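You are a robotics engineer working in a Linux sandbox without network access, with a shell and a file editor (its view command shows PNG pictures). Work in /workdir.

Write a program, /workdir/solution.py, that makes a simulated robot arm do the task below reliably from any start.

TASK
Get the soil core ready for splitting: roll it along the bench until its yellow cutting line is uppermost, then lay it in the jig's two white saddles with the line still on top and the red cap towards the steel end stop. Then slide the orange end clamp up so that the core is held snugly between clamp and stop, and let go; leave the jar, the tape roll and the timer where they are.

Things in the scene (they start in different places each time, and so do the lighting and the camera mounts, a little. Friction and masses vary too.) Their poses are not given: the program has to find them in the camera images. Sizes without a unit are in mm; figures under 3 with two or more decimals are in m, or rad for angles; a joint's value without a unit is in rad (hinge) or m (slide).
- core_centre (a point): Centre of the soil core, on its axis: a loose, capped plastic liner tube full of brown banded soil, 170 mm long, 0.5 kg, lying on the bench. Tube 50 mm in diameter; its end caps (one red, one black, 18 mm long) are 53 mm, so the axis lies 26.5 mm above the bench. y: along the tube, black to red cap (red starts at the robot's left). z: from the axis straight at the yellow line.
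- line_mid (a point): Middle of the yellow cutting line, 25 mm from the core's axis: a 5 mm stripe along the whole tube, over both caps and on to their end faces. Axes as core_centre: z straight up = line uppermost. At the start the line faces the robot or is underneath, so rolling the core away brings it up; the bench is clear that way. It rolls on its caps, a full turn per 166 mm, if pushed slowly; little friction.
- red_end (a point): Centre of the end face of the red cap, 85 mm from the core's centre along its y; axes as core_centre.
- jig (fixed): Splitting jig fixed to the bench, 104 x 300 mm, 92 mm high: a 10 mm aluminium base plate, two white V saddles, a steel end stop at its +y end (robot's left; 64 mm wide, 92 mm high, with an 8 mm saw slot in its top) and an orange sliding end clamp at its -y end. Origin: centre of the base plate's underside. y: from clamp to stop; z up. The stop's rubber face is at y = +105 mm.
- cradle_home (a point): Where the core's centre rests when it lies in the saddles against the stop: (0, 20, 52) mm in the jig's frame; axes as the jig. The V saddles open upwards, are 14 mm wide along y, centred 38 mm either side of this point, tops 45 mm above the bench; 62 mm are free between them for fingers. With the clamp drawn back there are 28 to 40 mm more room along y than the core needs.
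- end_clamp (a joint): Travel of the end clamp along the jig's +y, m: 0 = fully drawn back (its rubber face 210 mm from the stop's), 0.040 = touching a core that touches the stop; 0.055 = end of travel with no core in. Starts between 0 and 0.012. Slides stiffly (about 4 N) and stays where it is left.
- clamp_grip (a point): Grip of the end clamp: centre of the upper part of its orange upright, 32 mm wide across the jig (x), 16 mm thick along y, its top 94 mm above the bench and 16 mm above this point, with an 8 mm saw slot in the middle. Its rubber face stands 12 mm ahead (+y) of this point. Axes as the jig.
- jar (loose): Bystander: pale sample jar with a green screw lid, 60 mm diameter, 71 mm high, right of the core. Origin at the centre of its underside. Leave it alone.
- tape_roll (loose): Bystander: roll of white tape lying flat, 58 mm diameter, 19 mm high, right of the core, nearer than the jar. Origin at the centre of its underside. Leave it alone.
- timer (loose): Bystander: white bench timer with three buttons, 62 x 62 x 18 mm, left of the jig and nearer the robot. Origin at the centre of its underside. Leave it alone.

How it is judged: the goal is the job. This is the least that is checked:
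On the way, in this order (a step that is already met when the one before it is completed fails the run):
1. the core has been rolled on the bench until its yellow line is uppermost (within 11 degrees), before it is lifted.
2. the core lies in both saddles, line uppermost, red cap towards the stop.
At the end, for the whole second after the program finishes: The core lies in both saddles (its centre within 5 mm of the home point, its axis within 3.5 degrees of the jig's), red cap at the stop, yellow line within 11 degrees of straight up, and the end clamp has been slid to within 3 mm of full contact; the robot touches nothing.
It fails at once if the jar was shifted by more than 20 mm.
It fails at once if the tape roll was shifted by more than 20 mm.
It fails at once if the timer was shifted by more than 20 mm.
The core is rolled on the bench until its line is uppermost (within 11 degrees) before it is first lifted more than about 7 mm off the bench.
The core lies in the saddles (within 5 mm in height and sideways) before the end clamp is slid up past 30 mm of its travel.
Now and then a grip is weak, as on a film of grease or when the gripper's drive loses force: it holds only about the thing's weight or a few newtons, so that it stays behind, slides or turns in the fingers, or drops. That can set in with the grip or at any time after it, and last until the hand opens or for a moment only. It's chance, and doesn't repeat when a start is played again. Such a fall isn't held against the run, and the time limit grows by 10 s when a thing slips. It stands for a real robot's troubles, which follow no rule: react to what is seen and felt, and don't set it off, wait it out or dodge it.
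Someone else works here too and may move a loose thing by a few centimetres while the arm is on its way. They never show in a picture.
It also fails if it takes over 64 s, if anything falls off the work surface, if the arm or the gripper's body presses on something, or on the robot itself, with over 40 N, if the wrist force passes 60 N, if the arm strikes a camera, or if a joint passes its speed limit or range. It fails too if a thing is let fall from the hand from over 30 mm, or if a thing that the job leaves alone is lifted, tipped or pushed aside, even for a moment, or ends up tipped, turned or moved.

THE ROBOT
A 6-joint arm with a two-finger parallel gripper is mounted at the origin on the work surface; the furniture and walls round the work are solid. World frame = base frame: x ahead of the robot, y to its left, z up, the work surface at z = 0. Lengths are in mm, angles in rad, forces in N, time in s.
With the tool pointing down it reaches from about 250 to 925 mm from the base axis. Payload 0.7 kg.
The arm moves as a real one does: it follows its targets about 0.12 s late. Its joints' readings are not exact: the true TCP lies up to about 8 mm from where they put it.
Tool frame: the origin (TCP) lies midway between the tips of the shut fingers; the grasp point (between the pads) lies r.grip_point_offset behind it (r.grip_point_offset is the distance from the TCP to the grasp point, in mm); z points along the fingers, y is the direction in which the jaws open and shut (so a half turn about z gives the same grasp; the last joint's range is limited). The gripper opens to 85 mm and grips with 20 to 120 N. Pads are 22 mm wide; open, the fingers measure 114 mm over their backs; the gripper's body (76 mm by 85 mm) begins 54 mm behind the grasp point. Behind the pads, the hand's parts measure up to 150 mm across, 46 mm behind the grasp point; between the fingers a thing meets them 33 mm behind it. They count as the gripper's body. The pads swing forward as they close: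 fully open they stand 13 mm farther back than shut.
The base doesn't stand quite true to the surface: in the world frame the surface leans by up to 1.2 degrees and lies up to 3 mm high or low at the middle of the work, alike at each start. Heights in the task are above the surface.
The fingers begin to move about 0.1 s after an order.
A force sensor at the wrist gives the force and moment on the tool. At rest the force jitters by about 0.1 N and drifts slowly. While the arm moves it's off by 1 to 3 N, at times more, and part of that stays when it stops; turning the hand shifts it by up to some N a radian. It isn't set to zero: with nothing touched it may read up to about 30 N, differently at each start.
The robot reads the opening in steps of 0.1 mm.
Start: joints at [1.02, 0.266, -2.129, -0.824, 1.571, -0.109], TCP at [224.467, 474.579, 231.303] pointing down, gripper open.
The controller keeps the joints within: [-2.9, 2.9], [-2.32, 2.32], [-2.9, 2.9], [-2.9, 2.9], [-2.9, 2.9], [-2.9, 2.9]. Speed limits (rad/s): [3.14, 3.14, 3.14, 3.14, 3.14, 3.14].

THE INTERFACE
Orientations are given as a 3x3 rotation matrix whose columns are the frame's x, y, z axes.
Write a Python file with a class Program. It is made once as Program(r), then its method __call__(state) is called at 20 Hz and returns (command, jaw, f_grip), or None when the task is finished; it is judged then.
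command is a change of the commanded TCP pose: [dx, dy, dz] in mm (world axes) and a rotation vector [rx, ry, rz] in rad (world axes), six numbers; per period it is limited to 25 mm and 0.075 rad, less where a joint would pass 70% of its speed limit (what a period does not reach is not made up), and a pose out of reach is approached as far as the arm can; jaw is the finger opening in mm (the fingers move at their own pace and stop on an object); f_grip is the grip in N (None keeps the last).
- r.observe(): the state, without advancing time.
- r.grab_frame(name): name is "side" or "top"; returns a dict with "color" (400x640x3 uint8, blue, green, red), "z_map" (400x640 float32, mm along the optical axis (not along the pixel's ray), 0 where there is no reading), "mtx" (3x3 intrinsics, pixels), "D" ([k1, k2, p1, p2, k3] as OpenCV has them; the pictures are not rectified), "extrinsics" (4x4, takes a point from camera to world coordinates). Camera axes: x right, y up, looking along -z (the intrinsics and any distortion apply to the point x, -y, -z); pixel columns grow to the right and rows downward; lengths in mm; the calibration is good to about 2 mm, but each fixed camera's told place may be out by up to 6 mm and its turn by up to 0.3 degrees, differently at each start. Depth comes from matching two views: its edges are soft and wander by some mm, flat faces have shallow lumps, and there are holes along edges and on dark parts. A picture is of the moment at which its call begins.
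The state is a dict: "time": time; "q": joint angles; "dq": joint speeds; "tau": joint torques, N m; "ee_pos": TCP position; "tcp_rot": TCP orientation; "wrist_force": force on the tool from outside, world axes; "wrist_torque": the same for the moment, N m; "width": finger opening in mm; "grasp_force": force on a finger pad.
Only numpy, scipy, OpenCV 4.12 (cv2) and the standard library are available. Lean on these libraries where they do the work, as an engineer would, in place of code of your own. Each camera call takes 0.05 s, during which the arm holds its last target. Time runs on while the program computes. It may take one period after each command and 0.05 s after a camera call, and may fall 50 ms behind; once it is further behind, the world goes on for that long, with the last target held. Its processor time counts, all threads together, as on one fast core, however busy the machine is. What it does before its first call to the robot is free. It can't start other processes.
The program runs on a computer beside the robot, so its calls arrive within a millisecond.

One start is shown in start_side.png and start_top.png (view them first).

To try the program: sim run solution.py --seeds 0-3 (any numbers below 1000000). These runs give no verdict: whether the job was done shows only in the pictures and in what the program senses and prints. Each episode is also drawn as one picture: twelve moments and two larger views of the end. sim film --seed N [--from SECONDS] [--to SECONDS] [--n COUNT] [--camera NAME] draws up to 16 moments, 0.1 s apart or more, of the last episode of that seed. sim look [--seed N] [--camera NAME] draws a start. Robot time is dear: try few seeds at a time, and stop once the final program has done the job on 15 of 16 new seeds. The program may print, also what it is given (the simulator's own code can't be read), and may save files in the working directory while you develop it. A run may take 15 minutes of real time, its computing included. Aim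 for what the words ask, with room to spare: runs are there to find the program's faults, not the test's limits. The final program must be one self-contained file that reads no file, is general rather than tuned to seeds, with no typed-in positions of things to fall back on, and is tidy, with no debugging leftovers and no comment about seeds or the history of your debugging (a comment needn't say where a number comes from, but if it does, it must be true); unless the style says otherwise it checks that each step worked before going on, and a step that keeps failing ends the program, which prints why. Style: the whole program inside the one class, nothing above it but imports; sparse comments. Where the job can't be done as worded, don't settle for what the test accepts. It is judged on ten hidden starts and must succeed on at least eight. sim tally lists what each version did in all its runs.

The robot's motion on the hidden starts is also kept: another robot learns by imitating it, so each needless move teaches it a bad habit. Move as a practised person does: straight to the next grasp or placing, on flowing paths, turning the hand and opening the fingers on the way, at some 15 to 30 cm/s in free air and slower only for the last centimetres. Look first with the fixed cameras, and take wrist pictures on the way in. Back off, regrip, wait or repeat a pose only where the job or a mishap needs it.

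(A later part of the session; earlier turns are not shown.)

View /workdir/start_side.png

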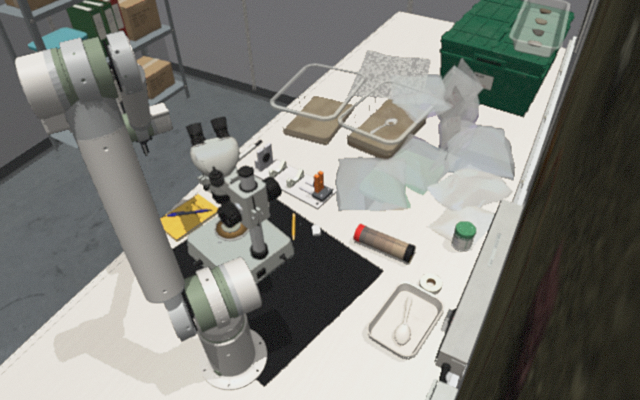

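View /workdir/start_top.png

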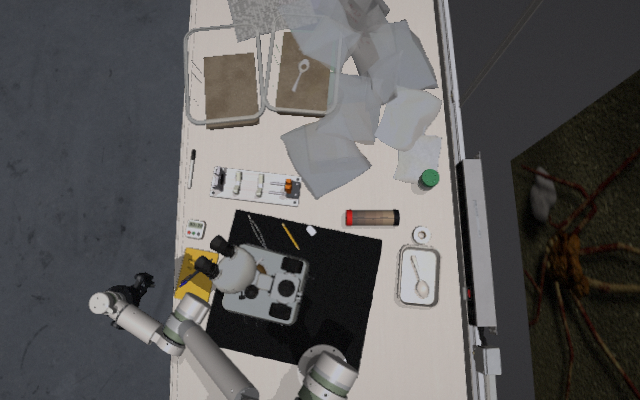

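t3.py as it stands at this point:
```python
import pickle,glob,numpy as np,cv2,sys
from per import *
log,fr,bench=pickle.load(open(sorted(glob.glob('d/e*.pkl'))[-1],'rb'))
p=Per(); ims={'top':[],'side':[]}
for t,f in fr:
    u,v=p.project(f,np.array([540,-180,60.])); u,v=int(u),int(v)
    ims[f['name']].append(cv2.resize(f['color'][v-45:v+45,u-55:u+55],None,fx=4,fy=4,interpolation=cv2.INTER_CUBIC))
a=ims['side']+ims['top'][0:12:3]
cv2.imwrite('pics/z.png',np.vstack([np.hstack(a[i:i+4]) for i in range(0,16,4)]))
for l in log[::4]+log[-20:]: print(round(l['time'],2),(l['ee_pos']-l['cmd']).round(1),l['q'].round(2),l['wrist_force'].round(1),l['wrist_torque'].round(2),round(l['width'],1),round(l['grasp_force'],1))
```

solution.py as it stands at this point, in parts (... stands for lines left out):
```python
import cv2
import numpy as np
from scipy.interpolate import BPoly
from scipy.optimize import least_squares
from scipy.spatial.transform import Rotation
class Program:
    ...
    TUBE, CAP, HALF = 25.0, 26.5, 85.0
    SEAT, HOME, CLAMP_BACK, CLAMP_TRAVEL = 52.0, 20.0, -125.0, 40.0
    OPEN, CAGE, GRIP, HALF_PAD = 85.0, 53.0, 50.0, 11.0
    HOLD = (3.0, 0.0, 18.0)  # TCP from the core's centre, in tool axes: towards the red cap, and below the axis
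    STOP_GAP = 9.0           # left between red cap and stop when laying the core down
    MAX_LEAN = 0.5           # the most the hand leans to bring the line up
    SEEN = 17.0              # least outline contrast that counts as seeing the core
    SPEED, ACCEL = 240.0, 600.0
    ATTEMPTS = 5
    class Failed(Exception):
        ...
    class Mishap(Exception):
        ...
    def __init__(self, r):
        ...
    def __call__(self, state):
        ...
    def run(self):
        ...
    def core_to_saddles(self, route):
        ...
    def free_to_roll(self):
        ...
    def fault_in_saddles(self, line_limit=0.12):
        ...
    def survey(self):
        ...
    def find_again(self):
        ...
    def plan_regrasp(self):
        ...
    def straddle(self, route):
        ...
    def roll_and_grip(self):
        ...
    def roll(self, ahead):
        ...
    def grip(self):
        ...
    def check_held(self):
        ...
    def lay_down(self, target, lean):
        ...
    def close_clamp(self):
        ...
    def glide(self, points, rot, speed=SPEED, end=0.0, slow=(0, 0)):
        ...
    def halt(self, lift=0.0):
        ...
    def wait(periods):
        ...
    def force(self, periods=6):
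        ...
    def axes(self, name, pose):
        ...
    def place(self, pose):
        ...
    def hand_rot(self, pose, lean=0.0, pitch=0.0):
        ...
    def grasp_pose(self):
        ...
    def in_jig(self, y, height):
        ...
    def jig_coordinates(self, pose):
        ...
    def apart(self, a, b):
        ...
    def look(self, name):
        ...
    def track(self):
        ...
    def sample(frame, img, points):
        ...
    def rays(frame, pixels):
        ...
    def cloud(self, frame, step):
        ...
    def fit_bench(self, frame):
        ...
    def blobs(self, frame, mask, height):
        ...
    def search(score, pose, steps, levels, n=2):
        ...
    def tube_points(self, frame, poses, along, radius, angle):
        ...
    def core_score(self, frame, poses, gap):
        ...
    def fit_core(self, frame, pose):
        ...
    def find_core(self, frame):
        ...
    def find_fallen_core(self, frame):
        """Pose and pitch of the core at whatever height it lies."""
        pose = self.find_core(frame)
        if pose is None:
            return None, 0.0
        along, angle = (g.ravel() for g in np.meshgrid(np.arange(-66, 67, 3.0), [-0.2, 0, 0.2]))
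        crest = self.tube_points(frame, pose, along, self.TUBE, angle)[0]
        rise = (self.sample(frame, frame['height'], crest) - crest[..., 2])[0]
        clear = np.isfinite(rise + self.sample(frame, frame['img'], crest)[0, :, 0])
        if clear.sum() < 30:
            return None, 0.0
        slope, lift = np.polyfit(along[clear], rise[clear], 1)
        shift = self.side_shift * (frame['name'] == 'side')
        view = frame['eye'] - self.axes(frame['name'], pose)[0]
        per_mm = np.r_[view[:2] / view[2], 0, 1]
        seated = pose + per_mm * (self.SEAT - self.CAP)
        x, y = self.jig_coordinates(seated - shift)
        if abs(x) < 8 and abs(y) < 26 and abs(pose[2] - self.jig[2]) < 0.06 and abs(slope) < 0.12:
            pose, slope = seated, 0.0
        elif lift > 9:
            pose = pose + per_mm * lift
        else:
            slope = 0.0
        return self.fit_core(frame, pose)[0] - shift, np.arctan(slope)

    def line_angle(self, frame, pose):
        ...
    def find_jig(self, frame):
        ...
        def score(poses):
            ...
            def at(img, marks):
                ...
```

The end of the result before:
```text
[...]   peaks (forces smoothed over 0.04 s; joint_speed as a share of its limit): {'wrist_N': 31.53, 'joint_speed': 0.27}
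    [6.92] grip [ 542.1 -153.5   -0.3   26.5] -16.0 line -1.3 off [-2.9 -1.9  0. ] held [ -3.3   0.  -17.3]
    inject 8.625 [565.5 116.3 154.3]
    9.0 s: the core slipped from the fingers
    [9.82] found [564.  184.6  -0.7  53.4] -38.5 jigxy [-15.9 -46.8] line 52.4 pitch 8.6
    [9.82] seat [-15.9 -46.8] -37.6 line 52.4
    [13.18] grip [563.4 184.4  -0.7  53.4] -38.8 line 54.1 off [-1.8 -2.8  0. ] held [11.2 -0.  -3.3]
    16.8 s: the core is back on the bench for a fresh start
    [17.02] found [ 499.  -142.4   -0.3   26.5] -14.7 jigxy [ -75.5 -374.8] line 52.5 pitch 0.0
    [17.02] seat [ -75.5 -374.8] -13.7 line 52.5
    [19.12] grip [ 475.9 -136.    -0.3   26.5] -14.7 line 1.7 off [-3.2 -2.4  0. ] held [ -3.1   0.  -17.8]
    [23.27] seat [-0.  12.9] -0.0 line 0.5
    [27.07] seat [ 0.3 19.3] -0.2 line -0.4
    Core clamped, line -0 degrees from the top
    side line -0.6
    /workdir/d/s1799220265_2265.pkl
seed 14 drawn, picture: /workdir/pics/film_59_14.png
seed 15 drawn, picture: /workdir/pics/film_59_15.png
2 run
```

```bash
cd /workdir; python3 - <<'E'
import pickle,numpy as np,cv2
im=np.full((900,1500,3),255,np.uint8)
for k,fn in enumerate(['d/s1799219818_2107.pkl','d/s1799219791_2109.pkl']):
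    log=pickle.load(open(fn,'rb'))[0]
    t=np.array([l['time'] for l in log]);P=np.array([l['ee_pos'] for l in log]);v=np.linalg.norm(np.diff(P,axis=0),axis=1)/np.diff(t)
    y0=300*(k+1)-10
    for s,c in((v,(0,0,255)),(P[1:,2]*.9,(255,0,0)),(np.array([l['width'] for l in log])[1:],(0,150,0))): cv2.polylines(im,[np.c_[t[1:]*90,y0-s].astype(np.int32)],False,c)
    for s in range(17): cv2.line(im,(s*90,y0),(s*90,y0+8),(0,0,0))
    cv2.polylines(im,[np.c_[500-P[:,1],890-P[:,2]].astype(np.int32)],False,(255*k,0,0))
    cv2.polylines(im,[np.c_[1300-P[:,1],890-(P[:,0]-220)*.65].astype(np.int32)],False,(255*k,0,0))
cv2.imwrite('pics/z.png',im)
E
sed -n 1,330p solution.py
```

View /workdir/pics/z.png

```text
import cv2
import numpy as np
from scipy.interpolate import BPoly
from scipy.optimize import least_squares
from scipy.spatial.transform import Rotation


class Program:
    """Rolls the soil core line-up between the open fingers, lays it in the jig and slides the clamp up.

    A pose is (x, y, yaw, height above the bench) as the top camera has it. self.offset takes it to
    the arm's coordinates and is refined by touch; self.side_shift takes it to the side camera's.
    """

    TUBE, CAP, HALF = 25.0, 26.5, 85.0
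    SEAT, HOME, CLAMP_BACK, CLAMP_TRAVEL = 52.0, 20.0, -125.0, 40.0
    OPEN, CAGE, GRIP, HALF_PAD = 85.0, 53.0, 50.0, 11.0
    HOLD = (3.0, 0.0, 18.0)  # TCP from the core's centre, in tool axes: towards the red cap, and below the axis
    STOP_GAP = 9.0           # left between red cap and stop when laying the core down
    MAX_LEAN = 0.5           # the most the hand leans to bring the line up
    SEEN = 17.0              # least outline contrast that counts as seeing the core
    SPEED, ACCEL = 240.0, 600.0
    ATTEMPTS = 5

    class Failed(Exception):
        """The job cannot go on."""

    class Mishap(Exception):
        """A step went wrong; find the core again and start over from where it lies."""

    def __init__(self, r):
        self.r = r
        self.state = r.observe()
        self.pos, self.rot = self.state['ee_pos'].copy(), self.state['tcp_rot'].copy()
        self.vel, self.jaw, self.dt = np.zeros(3), self.OPEN, 0.05
        self.forces, self.bench, self.ray_z = [], {}, {}
        self.task = self.run()

    def __call__(self, state):
        self.dt = np.clip(state['time'] - self.state['time'], 0.05, 0.1)
        self.state = state
        self.forces = self.forces[-5:] + [state['wrist_force']]
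        pos, rot = self.pos, self.rot
        try:
            next(self.task)
        except StopIteration:
            return None
        except self.Failed as why:
            print('Stopped:', why)
            return None
        self.vel = (self.pos - pos) / self.dt
        return np.r_[self.pos - pos, Rotation.from_matrix(self.rot @ rot.T).as_rotvec()], self.jaw, self.GRIP

    # The job

    def run(self):
        self.survey()
        # The first trip swings outwards, round the microscope.
        route = [self.pos + (200, 50, 80), np.array([650.0, 300.0, 300.0]), self.place(self.core) + (0, 0, 270)]
        for attempt in range(self.ATTEMPTS):
            try:
                if attempt:
                    yield from self.find_again()
                    if not self.fault_in_saddles():
                        break
                    route = self.plan_regrasp()
                yield from self.core_to_saddles(route)
                break
            except self.Mishap as why:
                print(f"{self.state['time']:.1f} s: {why}")
        else:
            raise self.Failed(f'the core is not in place after {self.ATTEMPTS} attempts')
        try:
            yield from self.close_clamp()
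        except self.Mishap as why:
            raise self.Failed(why)

    def core_to_saddles(self, route):
        yield from self.straddle(route)
        yield from self.roll_and_grip() if self.free_to_roll() else self.grip()
        fits_between_saddles = abs(self.hold[0] - self.STOP_GAP) < 12
        if self.line is None or not -0.1 < self.lean - self.line < self.MAX_LEAN or not fits_between_saddles:
            yield from self.lay_down(self.first_place, self.lean)
            raise self.Mishap('the core is back on the bench for a fresh start')
        yield from self.lay_down(self.in_jig(self.HOME - self.STOP_GAP, self.SEAT), self.lean - self.line)
        self.track()
        if fault := self.fault_in_saddles():
            raise self.Mishap(fault)

    def free_to_roll(self):
        x, y, _, height = self.core
        return height < self.CAP + 1 and y < self.jig[1] - 235 and x < self.jig[0] + 40

    def fault_in_saddles(self, line_limit=0.12):
        x, y = self.jig_coordinates(self.core)
        if (abs(x) > 4 or not -20 < y < self.HOME + 4 or abs(self.core[2] - self.jig[2]) > 0.05
                or abs(self.core[3] - self.SEAT) > 1):
            return 'the core does not lie in the saddles'
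        if self.line is None or abs(self.line) > line_limit:
            return 'the line has turned from the top'
        return None

    def survey(self):
        top, side = self.look('top'), self.look('side')
        self.bench = {frame['name']: self.fit_bench(frame) for frame in (top, side)}
        self.core, from_side, self.jig = self.find_core(top), self.find_core(side), self.find_jig(top)
        if self.core is None or from_side is None or self.jig is None:
            raise self.Failed('cannot find the core and the jig')
        self.first_place, self.pitch, self.lean, self.hold = self.core, 0.0, 0.0, np.array(self.HOLD)
        self.side_shift = np.r_[from_side[:2] - self.core[:2], 0, 0]
        self.offset = np.r_[self.side_shift[:2] / 2, 0]
        plane = (self.bench['top'] + self.bench['side']) / 2
        middle = plane @ np.r_[(self.core[:2] + self.jig[:2]) / 2, 1]
        self.bench['arm'] = plane + (0, 0, np.clip(middle, -3, 3) - middle)

    def find_again(self):
        """Let go and look until the core lies still."""
        self.jaw, last = max(self.jaw, 68), None
        yield from self.glide([self.pos + 0.15 * self.vel], self.rot)
        aside = sorted((self.place(p) + (0, 0, 190) for p in (self.first_place, self.in_jig(-100, 0))),
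                       key=lambda p: np.linalg.norm(p - self.pos))
        for tries in range(14):
            for name in ('top', 'side'):
                frame = self.look(name)
                seen, self.pitch = self.find_fallen_core(frame)
                if seen is not None:
                    break
            if seen is not None and last is not None and self.apart(seen, last) < 2.5:
                break
            if seen is None and tries % 3 == 2 and aside:
                yield from self.glide([np.r_[self.pos[:2], 200], aside.pop()], self.hand_rot(self.jig))
            last = seen
            yield from self.wait(3)
        else:
            raise self.Failed('cannot find the core lying still')
        self.core, self.line = seen, self.line_angle(frame, seen + self.side_shift * (name == 'side'))

    def plan_regrasp(self):
        """Choose the hold on a core that lies in or beside the jig, and return a route to it."""
        if not -2.0 < self.core[2] < 1.0:
            raise self.Failed('the core lies turned further than the wrist can follow')
        self.lean, self.hold = 0.0, np.array(self.HOLD)
        if not self.free_to_roll():
            # The hand only ever leans away from the robot, which keeps the wrist off the microscope.
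            self.lean = max((self.jig[0] - self.core[0] - 10) / 260, 0)
            if self.lean > 0.35:
                raise self.Failed('the core lies too close to the microscope')
            if self.core[3] < self.CAP + 10:
                self.hold[2] -= 28 * self.lean
            elif self.line is not None and self.line < self.MAX_LEAN:
                self.lean = max(self.lean, self.line)
            # The fingers have room between the saddles, and between saddle and clamp.
            y = self.jig_coordinates(self.core)[1]
            if -130 < y < 0 or y > 30:
                self.hold[0] = np.clip(min(-58 - y, self.HOME - y, key=abs), -45, 45)
        grasp, rot = self.grasp_pose()
        across = (self.pos - grasp) @ rot
        if abs(across[0]) < 15 and abs(across[1]) < 8 and abs(self.rot[:, 0] @ rot[:, 1]) < 0.15:
            return []
        top = max(self.pos[2], grasp[2] + 110)
        return [np.r_[self.pos[:2], top], np.r_[self.pos[:2], top], np.r_[grasp[:2], top], grasp - 80 * rot[:, 2]]

    def straddle(self, route):
        """Bring the open fingers down either side of the core, watching for it to be moved on the way."""
        self.jaw, slow = (self.OPEN, (15, 45)) if self.free_to_roll() else (68, (70, 50))
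        while self.state['width'] < 60:
            yield
        looks = [(240, 'side'), (140, 'side'), (75, 'top')] if route and self.free_to_roll() else []
        zero, speed = self.force(), self.SPEED
        while True:
            grasp, rot = self.grasp_pose()
            for left in self.glide(route + [grasp], rot, speed, slow=slow):
                if left > 90:
                    zero = self.force()
                elif self.force(2)[2] - zero[2] > 8:
                    self.halt(3)
                    if self.pos[2] - grasp[2] < 14:
                        return
                    yield from self.glide([self.pos + (0, 0, 40)], self.rot)
                    raise self.Mishap('a finger came down on something')
                if looks and left < looks[0][0]:
                    name = looks.pop(0)[1]
                    seen = self.find_core(self.look(name))
                    seen = self.core if seen is None else seen - self.side_shift * (name == 'side')
                    if self.apart(seen, self.core) > 4:
                        break
                yield
            else:
                return
            yield
            self.core, speed = seen, min(self.SPEED, 60 + left)
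            over = self.grasp_pose()[0] + (0, 0, max(0.8 * (self.pos - grasp)[2], 55))
            route = [self.pos + 0.3 * left * self.vel / self.SPEED * (left > 100), over]

    def roll_and_grip(self):
        ahead = self.axes('arm', self.core)[1]
        for _ in range(3):
            yield from self.roll(ahead)
            yield from self.grip()
            if self.line is not None and abs(self.line) < 0.09:
                return
            self.jaw = self.CAGE
            yield from self.wait(4)
        raise self.Mishap('the line does not stay on top')

    def roll(self, ahead):
        """One pad rolls the core while the other closes in, so that it cannot run on."""
        blind = 45 if self.core[0] < self.jig[0] - 25 else -45
        start, zero = self.core, self.force(2)
        low, high, speed = -np.inf, np.inf, 0.0
        for tick in range(140):
            if tick % 3 == 0:
                frame = self.track()
                slack = max(frame['width'] / 2 - self.TUBE, 0)
                gap = self.place(self.core) - frame['tcp']
                if abs(gap @ ahead) > slack + 14 or np.linalg.norm(gap[:2]) > 35:
                    raise self.Mishap('the core is not between the fingers')
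                # The pads bound the error in the core's place, and the pushing one touches it.
                low, high = max(low, -slack - gap @ ahead), min(high, slack - gap @ ahead)
                rolled = (self.core - start)[:2] @ ahead[:2]
                error = np.clip(0, low, high) if abs(rolled) < 3 else low if rolled > 0 else high
                goal = self.place(self.core) @ ahead + error + (blind if self.line is None else -self.line * self.CAP)
            left = goal - self.pos @ ahead
            if abs(left) < 0.7 and frame['width'] < self.CAGE + 0.5:
                return
            if np.linalg.norm(self.force(2) - zero) > 15:
                self.halt(3)
                raise self.Mishap('the core does not roll')
            limit = 25 if self.jaw > self.CAGE else 42
            speed += np.clip(np.clip(3.5 * left, -limit, limit) - speed, -10, 10)
            self.pos = self.pos + ahead * speed * self.dt
            self.jaw = max(self.CAGE, self.jaw - 36 * self.dt)
            yield
        raise self.Mishap('the line does not come up')

    def grip(self):
        zero = self.force(2)
        while self.jaw > 50:
            self.jaw -= 1.5
            if self.force(1)[2] - zero[2] > 8:  # the pads swing forwards as they close
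                self.pos = self.pos + (0, 0, 1)
            yield
        self.jaw = 0
        yield from self.wait(4)
        if abs(self.state['width'] - 2 * self.TUBE) > 5 or self.state['grasp_force'] < self.GRIP / 2:
            raise self.Mishap('the grip is not firm')
        frame = self.track()
        across = self.rot[:, 1]
        self.offset[:2] -= ((self.place(self.core) - frame['tcp']) @ across) * across[:2]
        self.held = self.rot.T @ (self.place(self.core) - frame['tcp'])

    def check_held(self):
        if self.state['width'] < 35:
            raise self.Mishap('the core slipped from the fingers')

    def lay_down(self, target, lean):
        """Carry the core over, line it up by sight, lower it until it rests and let go."""
        rot = self.hand_rot(target, lean)
        seat = self.place(target) - rot @ self.held
        up = self.axes('arm', target)[3]
        if self.apart(self.core, target) > 40 or abs(self.core[3] - target[3]) > 1:
            top = self.place(self.in_jig(0, 160))[2]
            route = [self.pos + 110 * up, np.r_[(0.8 * self.pos + 0.2 * seat)[:2], top],
                     np.r_[seat[:2], top + 10], np.r_[seat[:2], top - 10], seat + 55 * up]
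            looks = [60, 30]
        else:
            route, looks = [self.pos + 30 * up, seat + 30 * up, seat + 20 * up], [60]
        for _ in self.glide(route, rot, end=70):
            self.check_held()
            yield
        zero, resting = self.force(), False
        while not resting:
            for left in self.glide([seat - 10 * up], rot, speed=70, slow=(16, 18)):
                self.check_held()
                resting = (self.force(2) - zero) @ up > (5 if left < 20 else 11)
                if resting:
                    break
                if looks and left - 10 < looks[0]:
                    looks.pop(0)
                    frame = self.look('top')
                    away = frame['tcp'] - seat
                    expected = target + np.r_[(away - (away @ up) * up)[:2], 0, away @ up]
                    seen, score = self.fit_core(frame, expected)
                    if score > self.SEEN:
                        seat = seat - np.r_[(seen - expected)[:2], 0]
                    yield
                    break
                yield
            else:
                raise self.Failed('found nothing to rest the core on')
        self.halt()
        self.core = target
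        for self.jaw in (50, 52, 56, 70, 70, 70):
            yield

    def close_clamp(self):
        """Push the back of the clamp's upright with the side of the nearly shut fingers."""
        _, _, along, up = self.axes('arm', self.jig)
        rot = self.hand_rot(self.jig)
        drawn_back = self.place(self.in_jig(self.CLAMP_BACK - self.HALF_PAD, 72))
        full = drawn_back @ along + self.CLAMP_TRAVEL
        for margin in (13, 25):
            behind = drawn_back - margin * along
            over = behind + 70 * up
            rise = self.pos + max((over - self.pos) @ up, 0) * up
            for left in self.glide([rise, over, over, behind], rot, slow=(20, 80)):
                if (self.state['ee_pos'] - behind) @ up > 12:
                    self.jaw = 10
                if left > 45:
                    zero = self.force()
                elif (self.force(2) - zero) @ up > 10:
                    self.halt()
                    break
                yield
            else:
                break
        else:
            raise self.Failed('no room for the fingers behind the clamp')
        for push in (18, 28):
            speed = 0
            while (zero - self.force(2)) @ along < push:
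                left = full - self.pos @ along
                if left < -28:
                    raise self.Failed('the clamp meets no resistance')
                speed = min(speed + 20, np.clip(4 * left, 22, 55))
                self.pos = self.pos + along * speed * self.dt
                yield
            self.halt()
            pushed = self.pos
            yield
```

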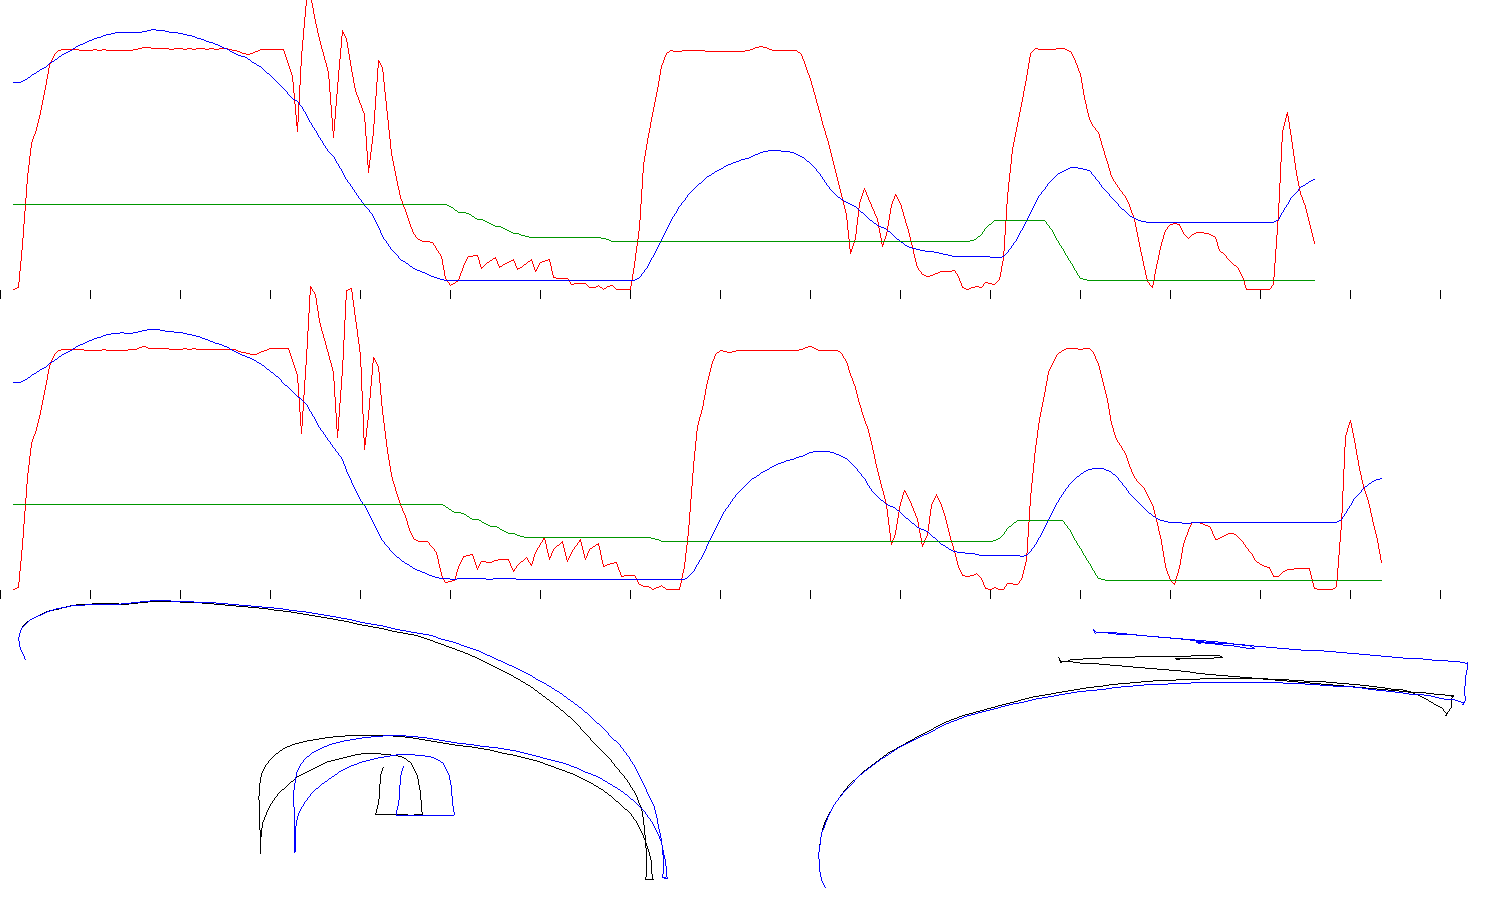

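```bash
cd /workdir; python3 - <<'E'
s=open('solution.py').read()
def rep(a,b):
    global s
    assert s.count(a)==1,a
    s=s.replace(a,b)
rep("0.05, 0.1)\n        self.state","0.05, 0.07)\n        self.state")
rep("[(240, 'side'), (140, 'side'), (75, 'top')]","[(135, 'side'), (75, 'top')]")
rep("elif lift > 9:","elif lift > 12:")
rep("Rolls the soil core line-up between the open fingers, lays it in the jig and slides the clamp up.","Rolls the soil core until its line is on top, lays it in the jig and slides the clamp up.")
rep('''            route = [self.pos + 0.3 * left * self.vel / self.SPEED * (left > 100), over]
''','''            route = [self.pos + 0.15 * self.vel, over] if left > 100 else [over]
''')
rep(s[s.index("            looks = [60, 30]\n"):s.index("        self.halt()\n        self.core = target")],'''        else:
            route = [self.pos + 30 * up, seat + 30 * up, seat + 20 * up]
        for _ in self.glide(route, rot, end=70):
            self.check_held()
            yield
        zero, aligned = self.force(), False
        while True:
            for left in self.glide([seat - 10 * up], rot, speed=70, slow=(16, 18)):
                self.check_held()
                resting = (self.force(2) - zero) @ up > (5 if left < 20 else 11)
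                if resting or not aligned and left < 52:
                    break
                yield
            else:
                raise self.Failed('found nothing to rest the core on')
            if resting:
                break
            seat, aligned = seat - self.carry_error(target, seat, up), True
            yield
''')
rep('''    def close_clamp(self):
''','''    def carry_error(self, target, seat, up):
        """How far the held core is seen from where the arm's readings put it."""
        frame = self.look('top')
        away = frame['tcp'] - seat
        expected = target + np.r_[(away - (away @ up) * up)[:2], 0, away @ up]
        seen, score = self.fit_core(frame, expected)
        return np.r_[(seen - expected)[:2], 0] if score > self.SEEN else np.zeros(3)

    def close_clamp(self):
''')
open('solution.py','w').write(s)
E
awk 'length>125' solution.py; sim run solution.py --seeds 200-203
```

```text
seed 200: ran (17.01 s, 0.16 s of it while the program computed)
  peaks (forces smoothed over 0.04 s; joint_speed as a share of its limit): {'wrist_N': 27.19, 'joint_speed': 0.22}
  printed:
    Core clamped, line -0 degrees from the top
seed 201: ran (16.77 s, 0.07 s of it while the program computed)
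  peaks (forces smoothed over 0.04 s; joint_speed as a share of its limit): {'wrist_N': 20.98, 'joint_speed': 0.2}
  printed:
    Core clamped, line +0 degrees from the top
seed 202: ran (17.43 s, 0.18 s of it while the program computed)
  peaks (forces smoothed over 0.04 s; joint_speed as a share of its limit): {'wrist_N': 28.31, 'joint_speed': 0.22}
  printed:
    Core clamped, line -1 degrees from the top
seed 203: ran (17.57 s, 0.22 s of it while the program computed)
  peaks (forces smoothed over 0.04 s; joint_speed as a share of its limit): {'wrist_N': 25.71, 'joint_speed': 0.22}; upsets: ['core was moved 23 mm at 3.8 s']
  printed:
    Core clamped, line -1 degrees from the top
seed 200 drawn, picture: /workdir/pics/film_63_200.png
seed 201 drawn, picture: /workdir/pics/film_63_201.png
seed 202 drawn, picture: /workdir/pics/film_63_202.png
seed 203 drawn, picture: /workdir/pics/film_63_203.png
4 run
```

View /workdir/pics/film_63_203.png

```bash
cd /workdir; sim run solution.py --seeds 204-209 | grep -v 'printed:'
```

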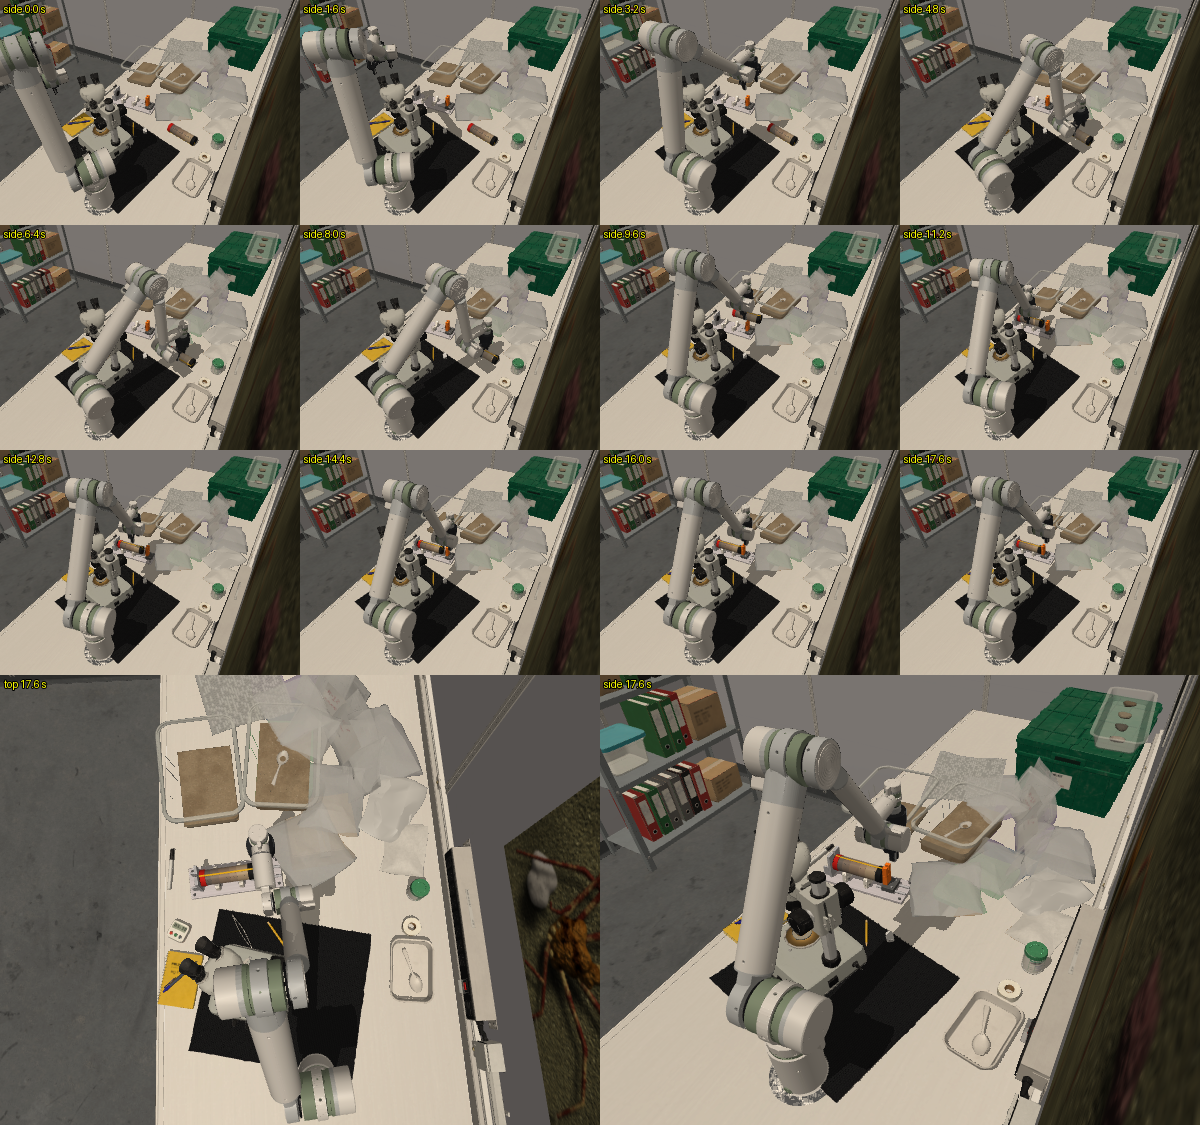

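```text
seed 204: ran (17.91 s, 0.16 s of it while the program computed)
  peaks (forces smoothed over 0.04 s; joint_speed as a share of its limit): {'wrist_N': 23.57, 'joint_speed': 0.22}
    Core clamped, line -0 degrees from the top
seed 205: ran (17.54 s, 0.14 s of it while the program computed)
  peaks (forces smoothed over 0.04 s; joint_speed as a share of its limit): {'wrist_N': 28.89, 'joint_speed': 0.16}; upsets: ['core was moved 21 mm at 3.6 s']
    Core clamped, line +0 degrees from the top
seed 206: ran (16.51 s, 0.16 s of it while the program computed)
  peaks (forces smoothed over 0.04 s; joint_speed as a share of its limit): {'wrist_N': 25.55, 'joint_speed': 0.2}; upsets: ['core was moved 22 mm at 3.7 s']
    Core clamped, line +0 degrees from the top
seed 207: ran (16.74 s, 0.19 s of it while the program computed)
  peaks (forces smoothed over 0.04 s; joint_speed as a share of its limit): {'wrist_N': 25.37, 'joint_speed': 0.19}; upsets: ['core was moved 16 mm at 3.3 s']
    Core clamped, line -2 degrees from the top
seed 208: ran (16.44 s, 0.09 s of it while the program computed)
  peaks (forces smoothed over 0.04 s; joint_speed as a share of its limit): {'wrist_N': 30.3, 'joint_speed': 0.21}
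    Core clamped, line -1 degrees from the top
seed 209: ran (17.8 s, 0.15 s of it while the program computed)
  peaks (forces smoothed over 0.04 s; joint_speed as a share of its limit): {'wrist_N': 27.18, 'joint_speed': 0.23}
    Core clamped, line +1 degrees from the top
seed 204 drawn, picture: /workdir/pics/film_69_204.png
seed 205 drawn, picture: /workdir/pics/film_69_205.png
seed 206 drawn, picture: /workdir/pics/film_69_206.png
seed 207 drawn, picture: /workdir/pics/film_69_207.png
seed 208 drawn, picture: /workdir/pics/film_69_208.png
seed 209 drawn, picture: /workdir/pics/film_69_209.png
6 run
```

```bash
cd /workdir; sim run solution.py --seeds 210-215 | grep -v 'printed:'; python3 - <<'E'
import cv2,glob,numpy as np
ims=[]
for s in range(200,216):
    im=cv2.imread(sorted(glob.glob(f'/workdir/pics/film_*_{s}.png'))[-1])
    a=np.vstack([im[835:925,170:320],im[825:915,790:940]]); a=cv2.resize(a,None,fx=2.2,fy=2.2,interpolation=cv2.INTER_CUBIC); cv2.putText(a,str(s),(3,18),0,.6,(255,0,0),2); ims.append(a)
ims+= [ims[0]*0]*2
cv2.imwrite('/workdir/pics/z.png',np.vstack([np.hstack(ims[i:i+6]) for i in range(0,18,6)]))
E
sim tally | tail -8
```

View /workdir/pics/z.png

```text
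seed 210: ran (17.93 s, 0.13 s of it while the program computed)
  peaks (forces smoothed over 0.04 s; joint_speed as a share of its limit): {'wrist_N': 23.0, 'joint_speed': 0.22}; upsets: ['core was moved 23 mm at 3.5 s']
    Core clamped, line -4 degrees from the top
seed 211: ran (17.58 s, 0.13 s of it while the program computed)
  peaks (forces smoothed over 0.04 s; joint_speed as a share of its limit): {'wrist_N': 27.06, 'joint_speed': 0.19}; upsets: ['core was moved 22 mm at 3.6 s']
    Core clamped, line -2 degrees from the top
seed 212: ran (18.02 s, 0.17 s of it while the program computed)
  peaks (forces smoothed over 0.04 s; joint_speed as a share of its limit): {'wrist_N': 27.01, 'joint_speed': 0.21}
    Core clamped, line +0 degrees from the top
seed 213: ran (17.27 s, 0.07 s of it while the program computed)
  peaks (forces smoothed over 0.04 s; joint_speed as a share of its limit): {'wrist_N': 23.16, 'joint_speed': 0.22}
    Core clamped, line +2 degrees from the top
seed 214: ran (17.4 s)
  peaks (forces smoothed over 0.04 s; joint_speed as a share of its limit): {'wrist_N': 25.97, 'joint_speed': 0.21}; upsets: ['core was moved 24 mm at 3.3 s']
    Core clamped, line +1 degrees from the top
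seed 215: ran (17.23 s, 0.13 s of it while the program computed)
  peaks (forces smoothed over 0.04 s; joint_speed as a share of its limit): {'wrist_N': 24.67, 'joint_speed': 0.21}; upsets: ['core was moved 25 mm at 3.4 s']
    Core clamped, line -0 degrees from the top
seed 210 drawn, picture: /workdir/pics/film_75_210.png
seed 211 drawn, picture: /workdir/pics/film_75_211.png
seed 212 drawn, picture: /workdir/pics/film_75_212.png
seed 213 drawn, picture: /workdir/pics/film_75_213.png
seed 214 drawn, picture: /workdir/pics/film_75_214.png
seed 215 drawn, picture: /workdir/pics/film_75_215.png
6 run
version 9, dbg.py: 1 runs, on seeds 12; peak wrist force 24 N, highest fall 66 mm, largest shift of a thing to be left alone 0 mm
version 10, dbg.py: 1 runs, on seeds 13; peak wrist force 28 N, highest fall 57 mm, largest shift of a thing to be left alone 0 mm
version 11, cap.py: 24 runs, on seeds 100-123; peak wrist force 0 N, highest fall 0 mm, largest shift of a thing to be left alone 0 mm
version 12, dbg.py: 3 runs, on seeds 110,118-119; peak wrist force 29 N, highest fall 0 mm, largest shift of a thing to be left alone 0 mm
version 13, dbg.py: 1 runs, on seeds 12; peak wrist force 66 N, highest fall 66 mm, largest shift of a thing to be left alone 0 mm
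version 14, dbg.py: 1 runs, on seeds 12; peak wrist force 24 N, highest fall 58 mm, largest shift of a thing to be left alone 0 mm
version 15, dbg.py: 2 runs, on seeds 14-15; peak wrist force 32 N, highest fall 32 mm, largest shift of a thing to be left alone 0 mm
version 16, solution.py as it stands: 16 runs, on seeds 200-215; peak wrist force 30 N, highest fall 0 mm, largest shift of a thing to be left alone 0 mm
```

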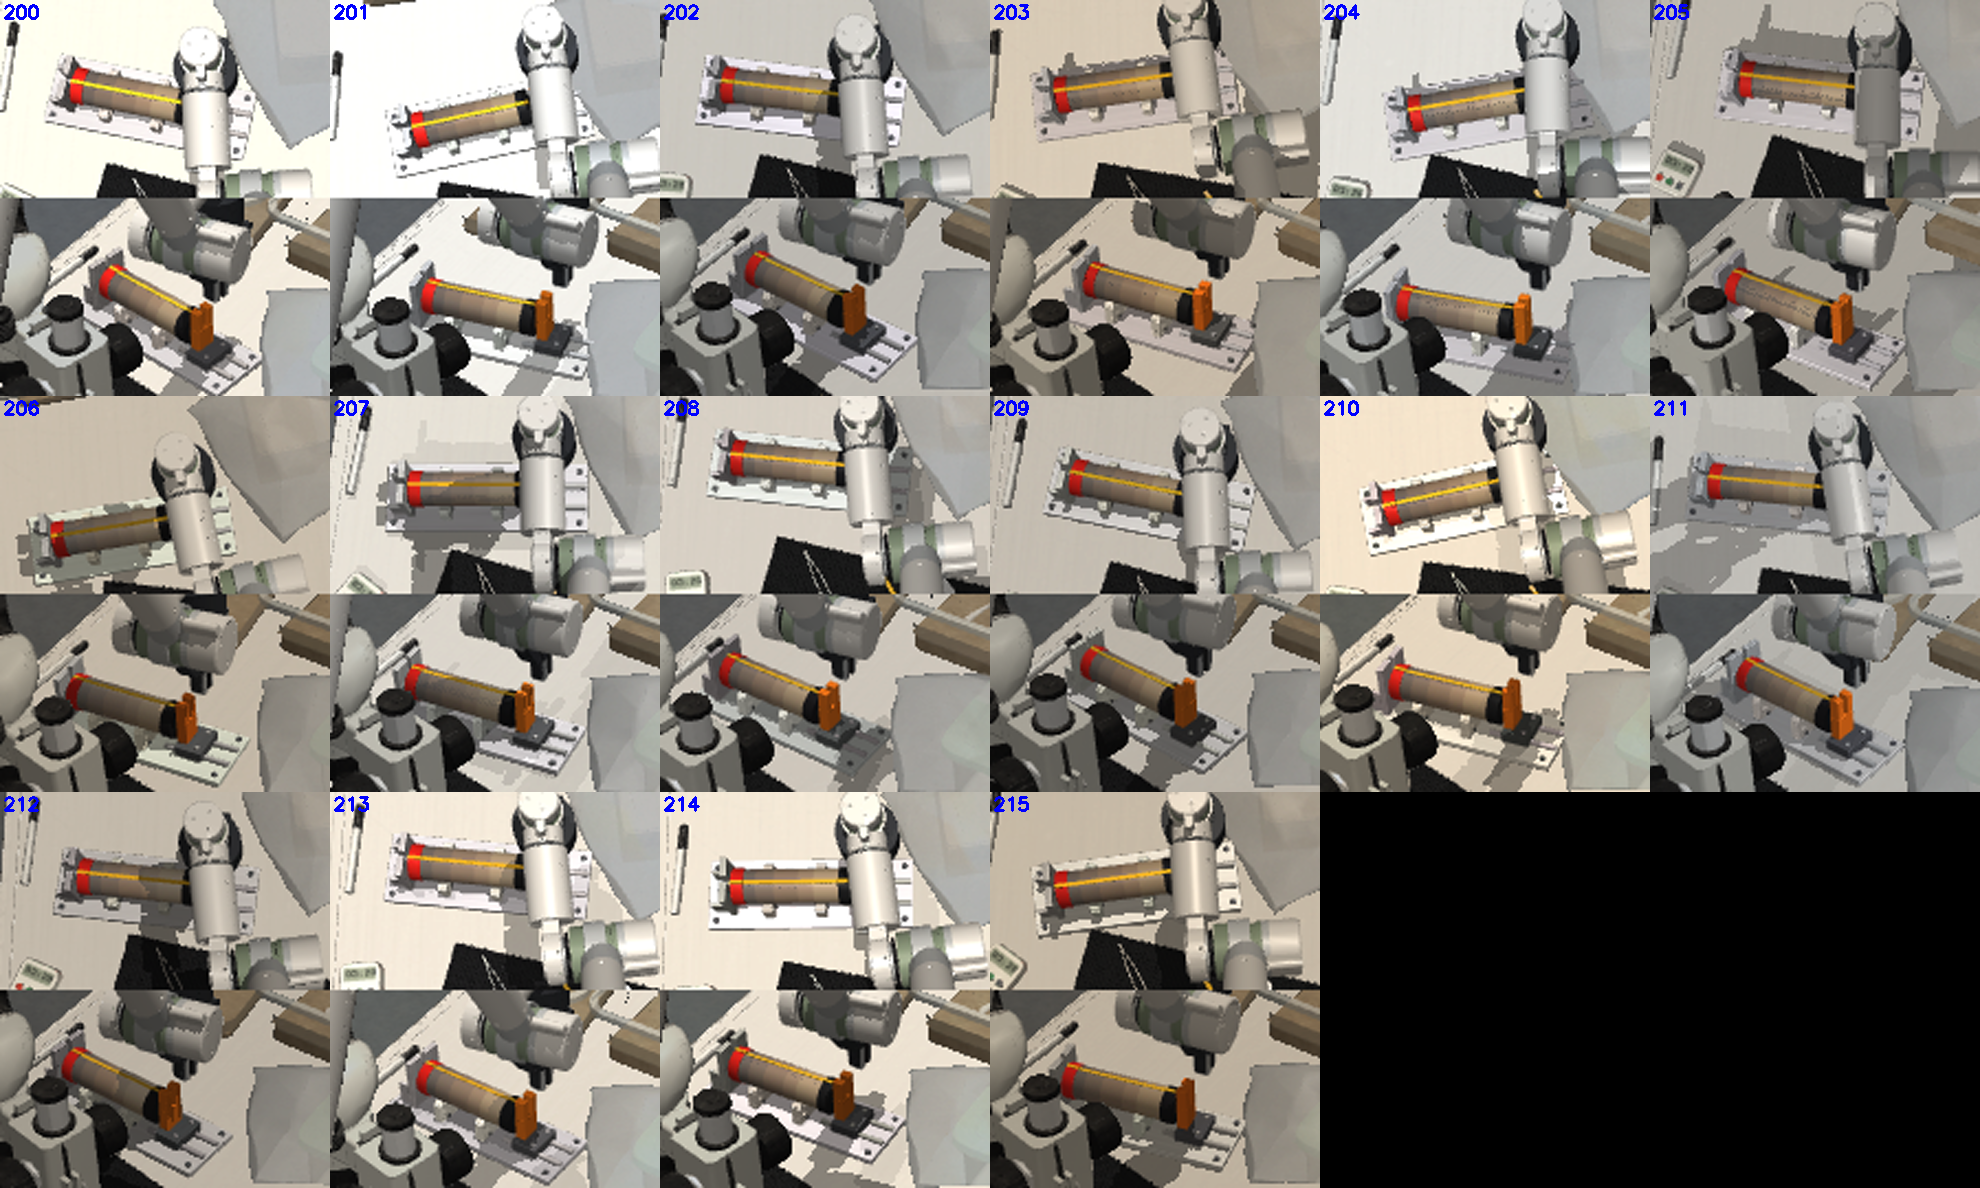

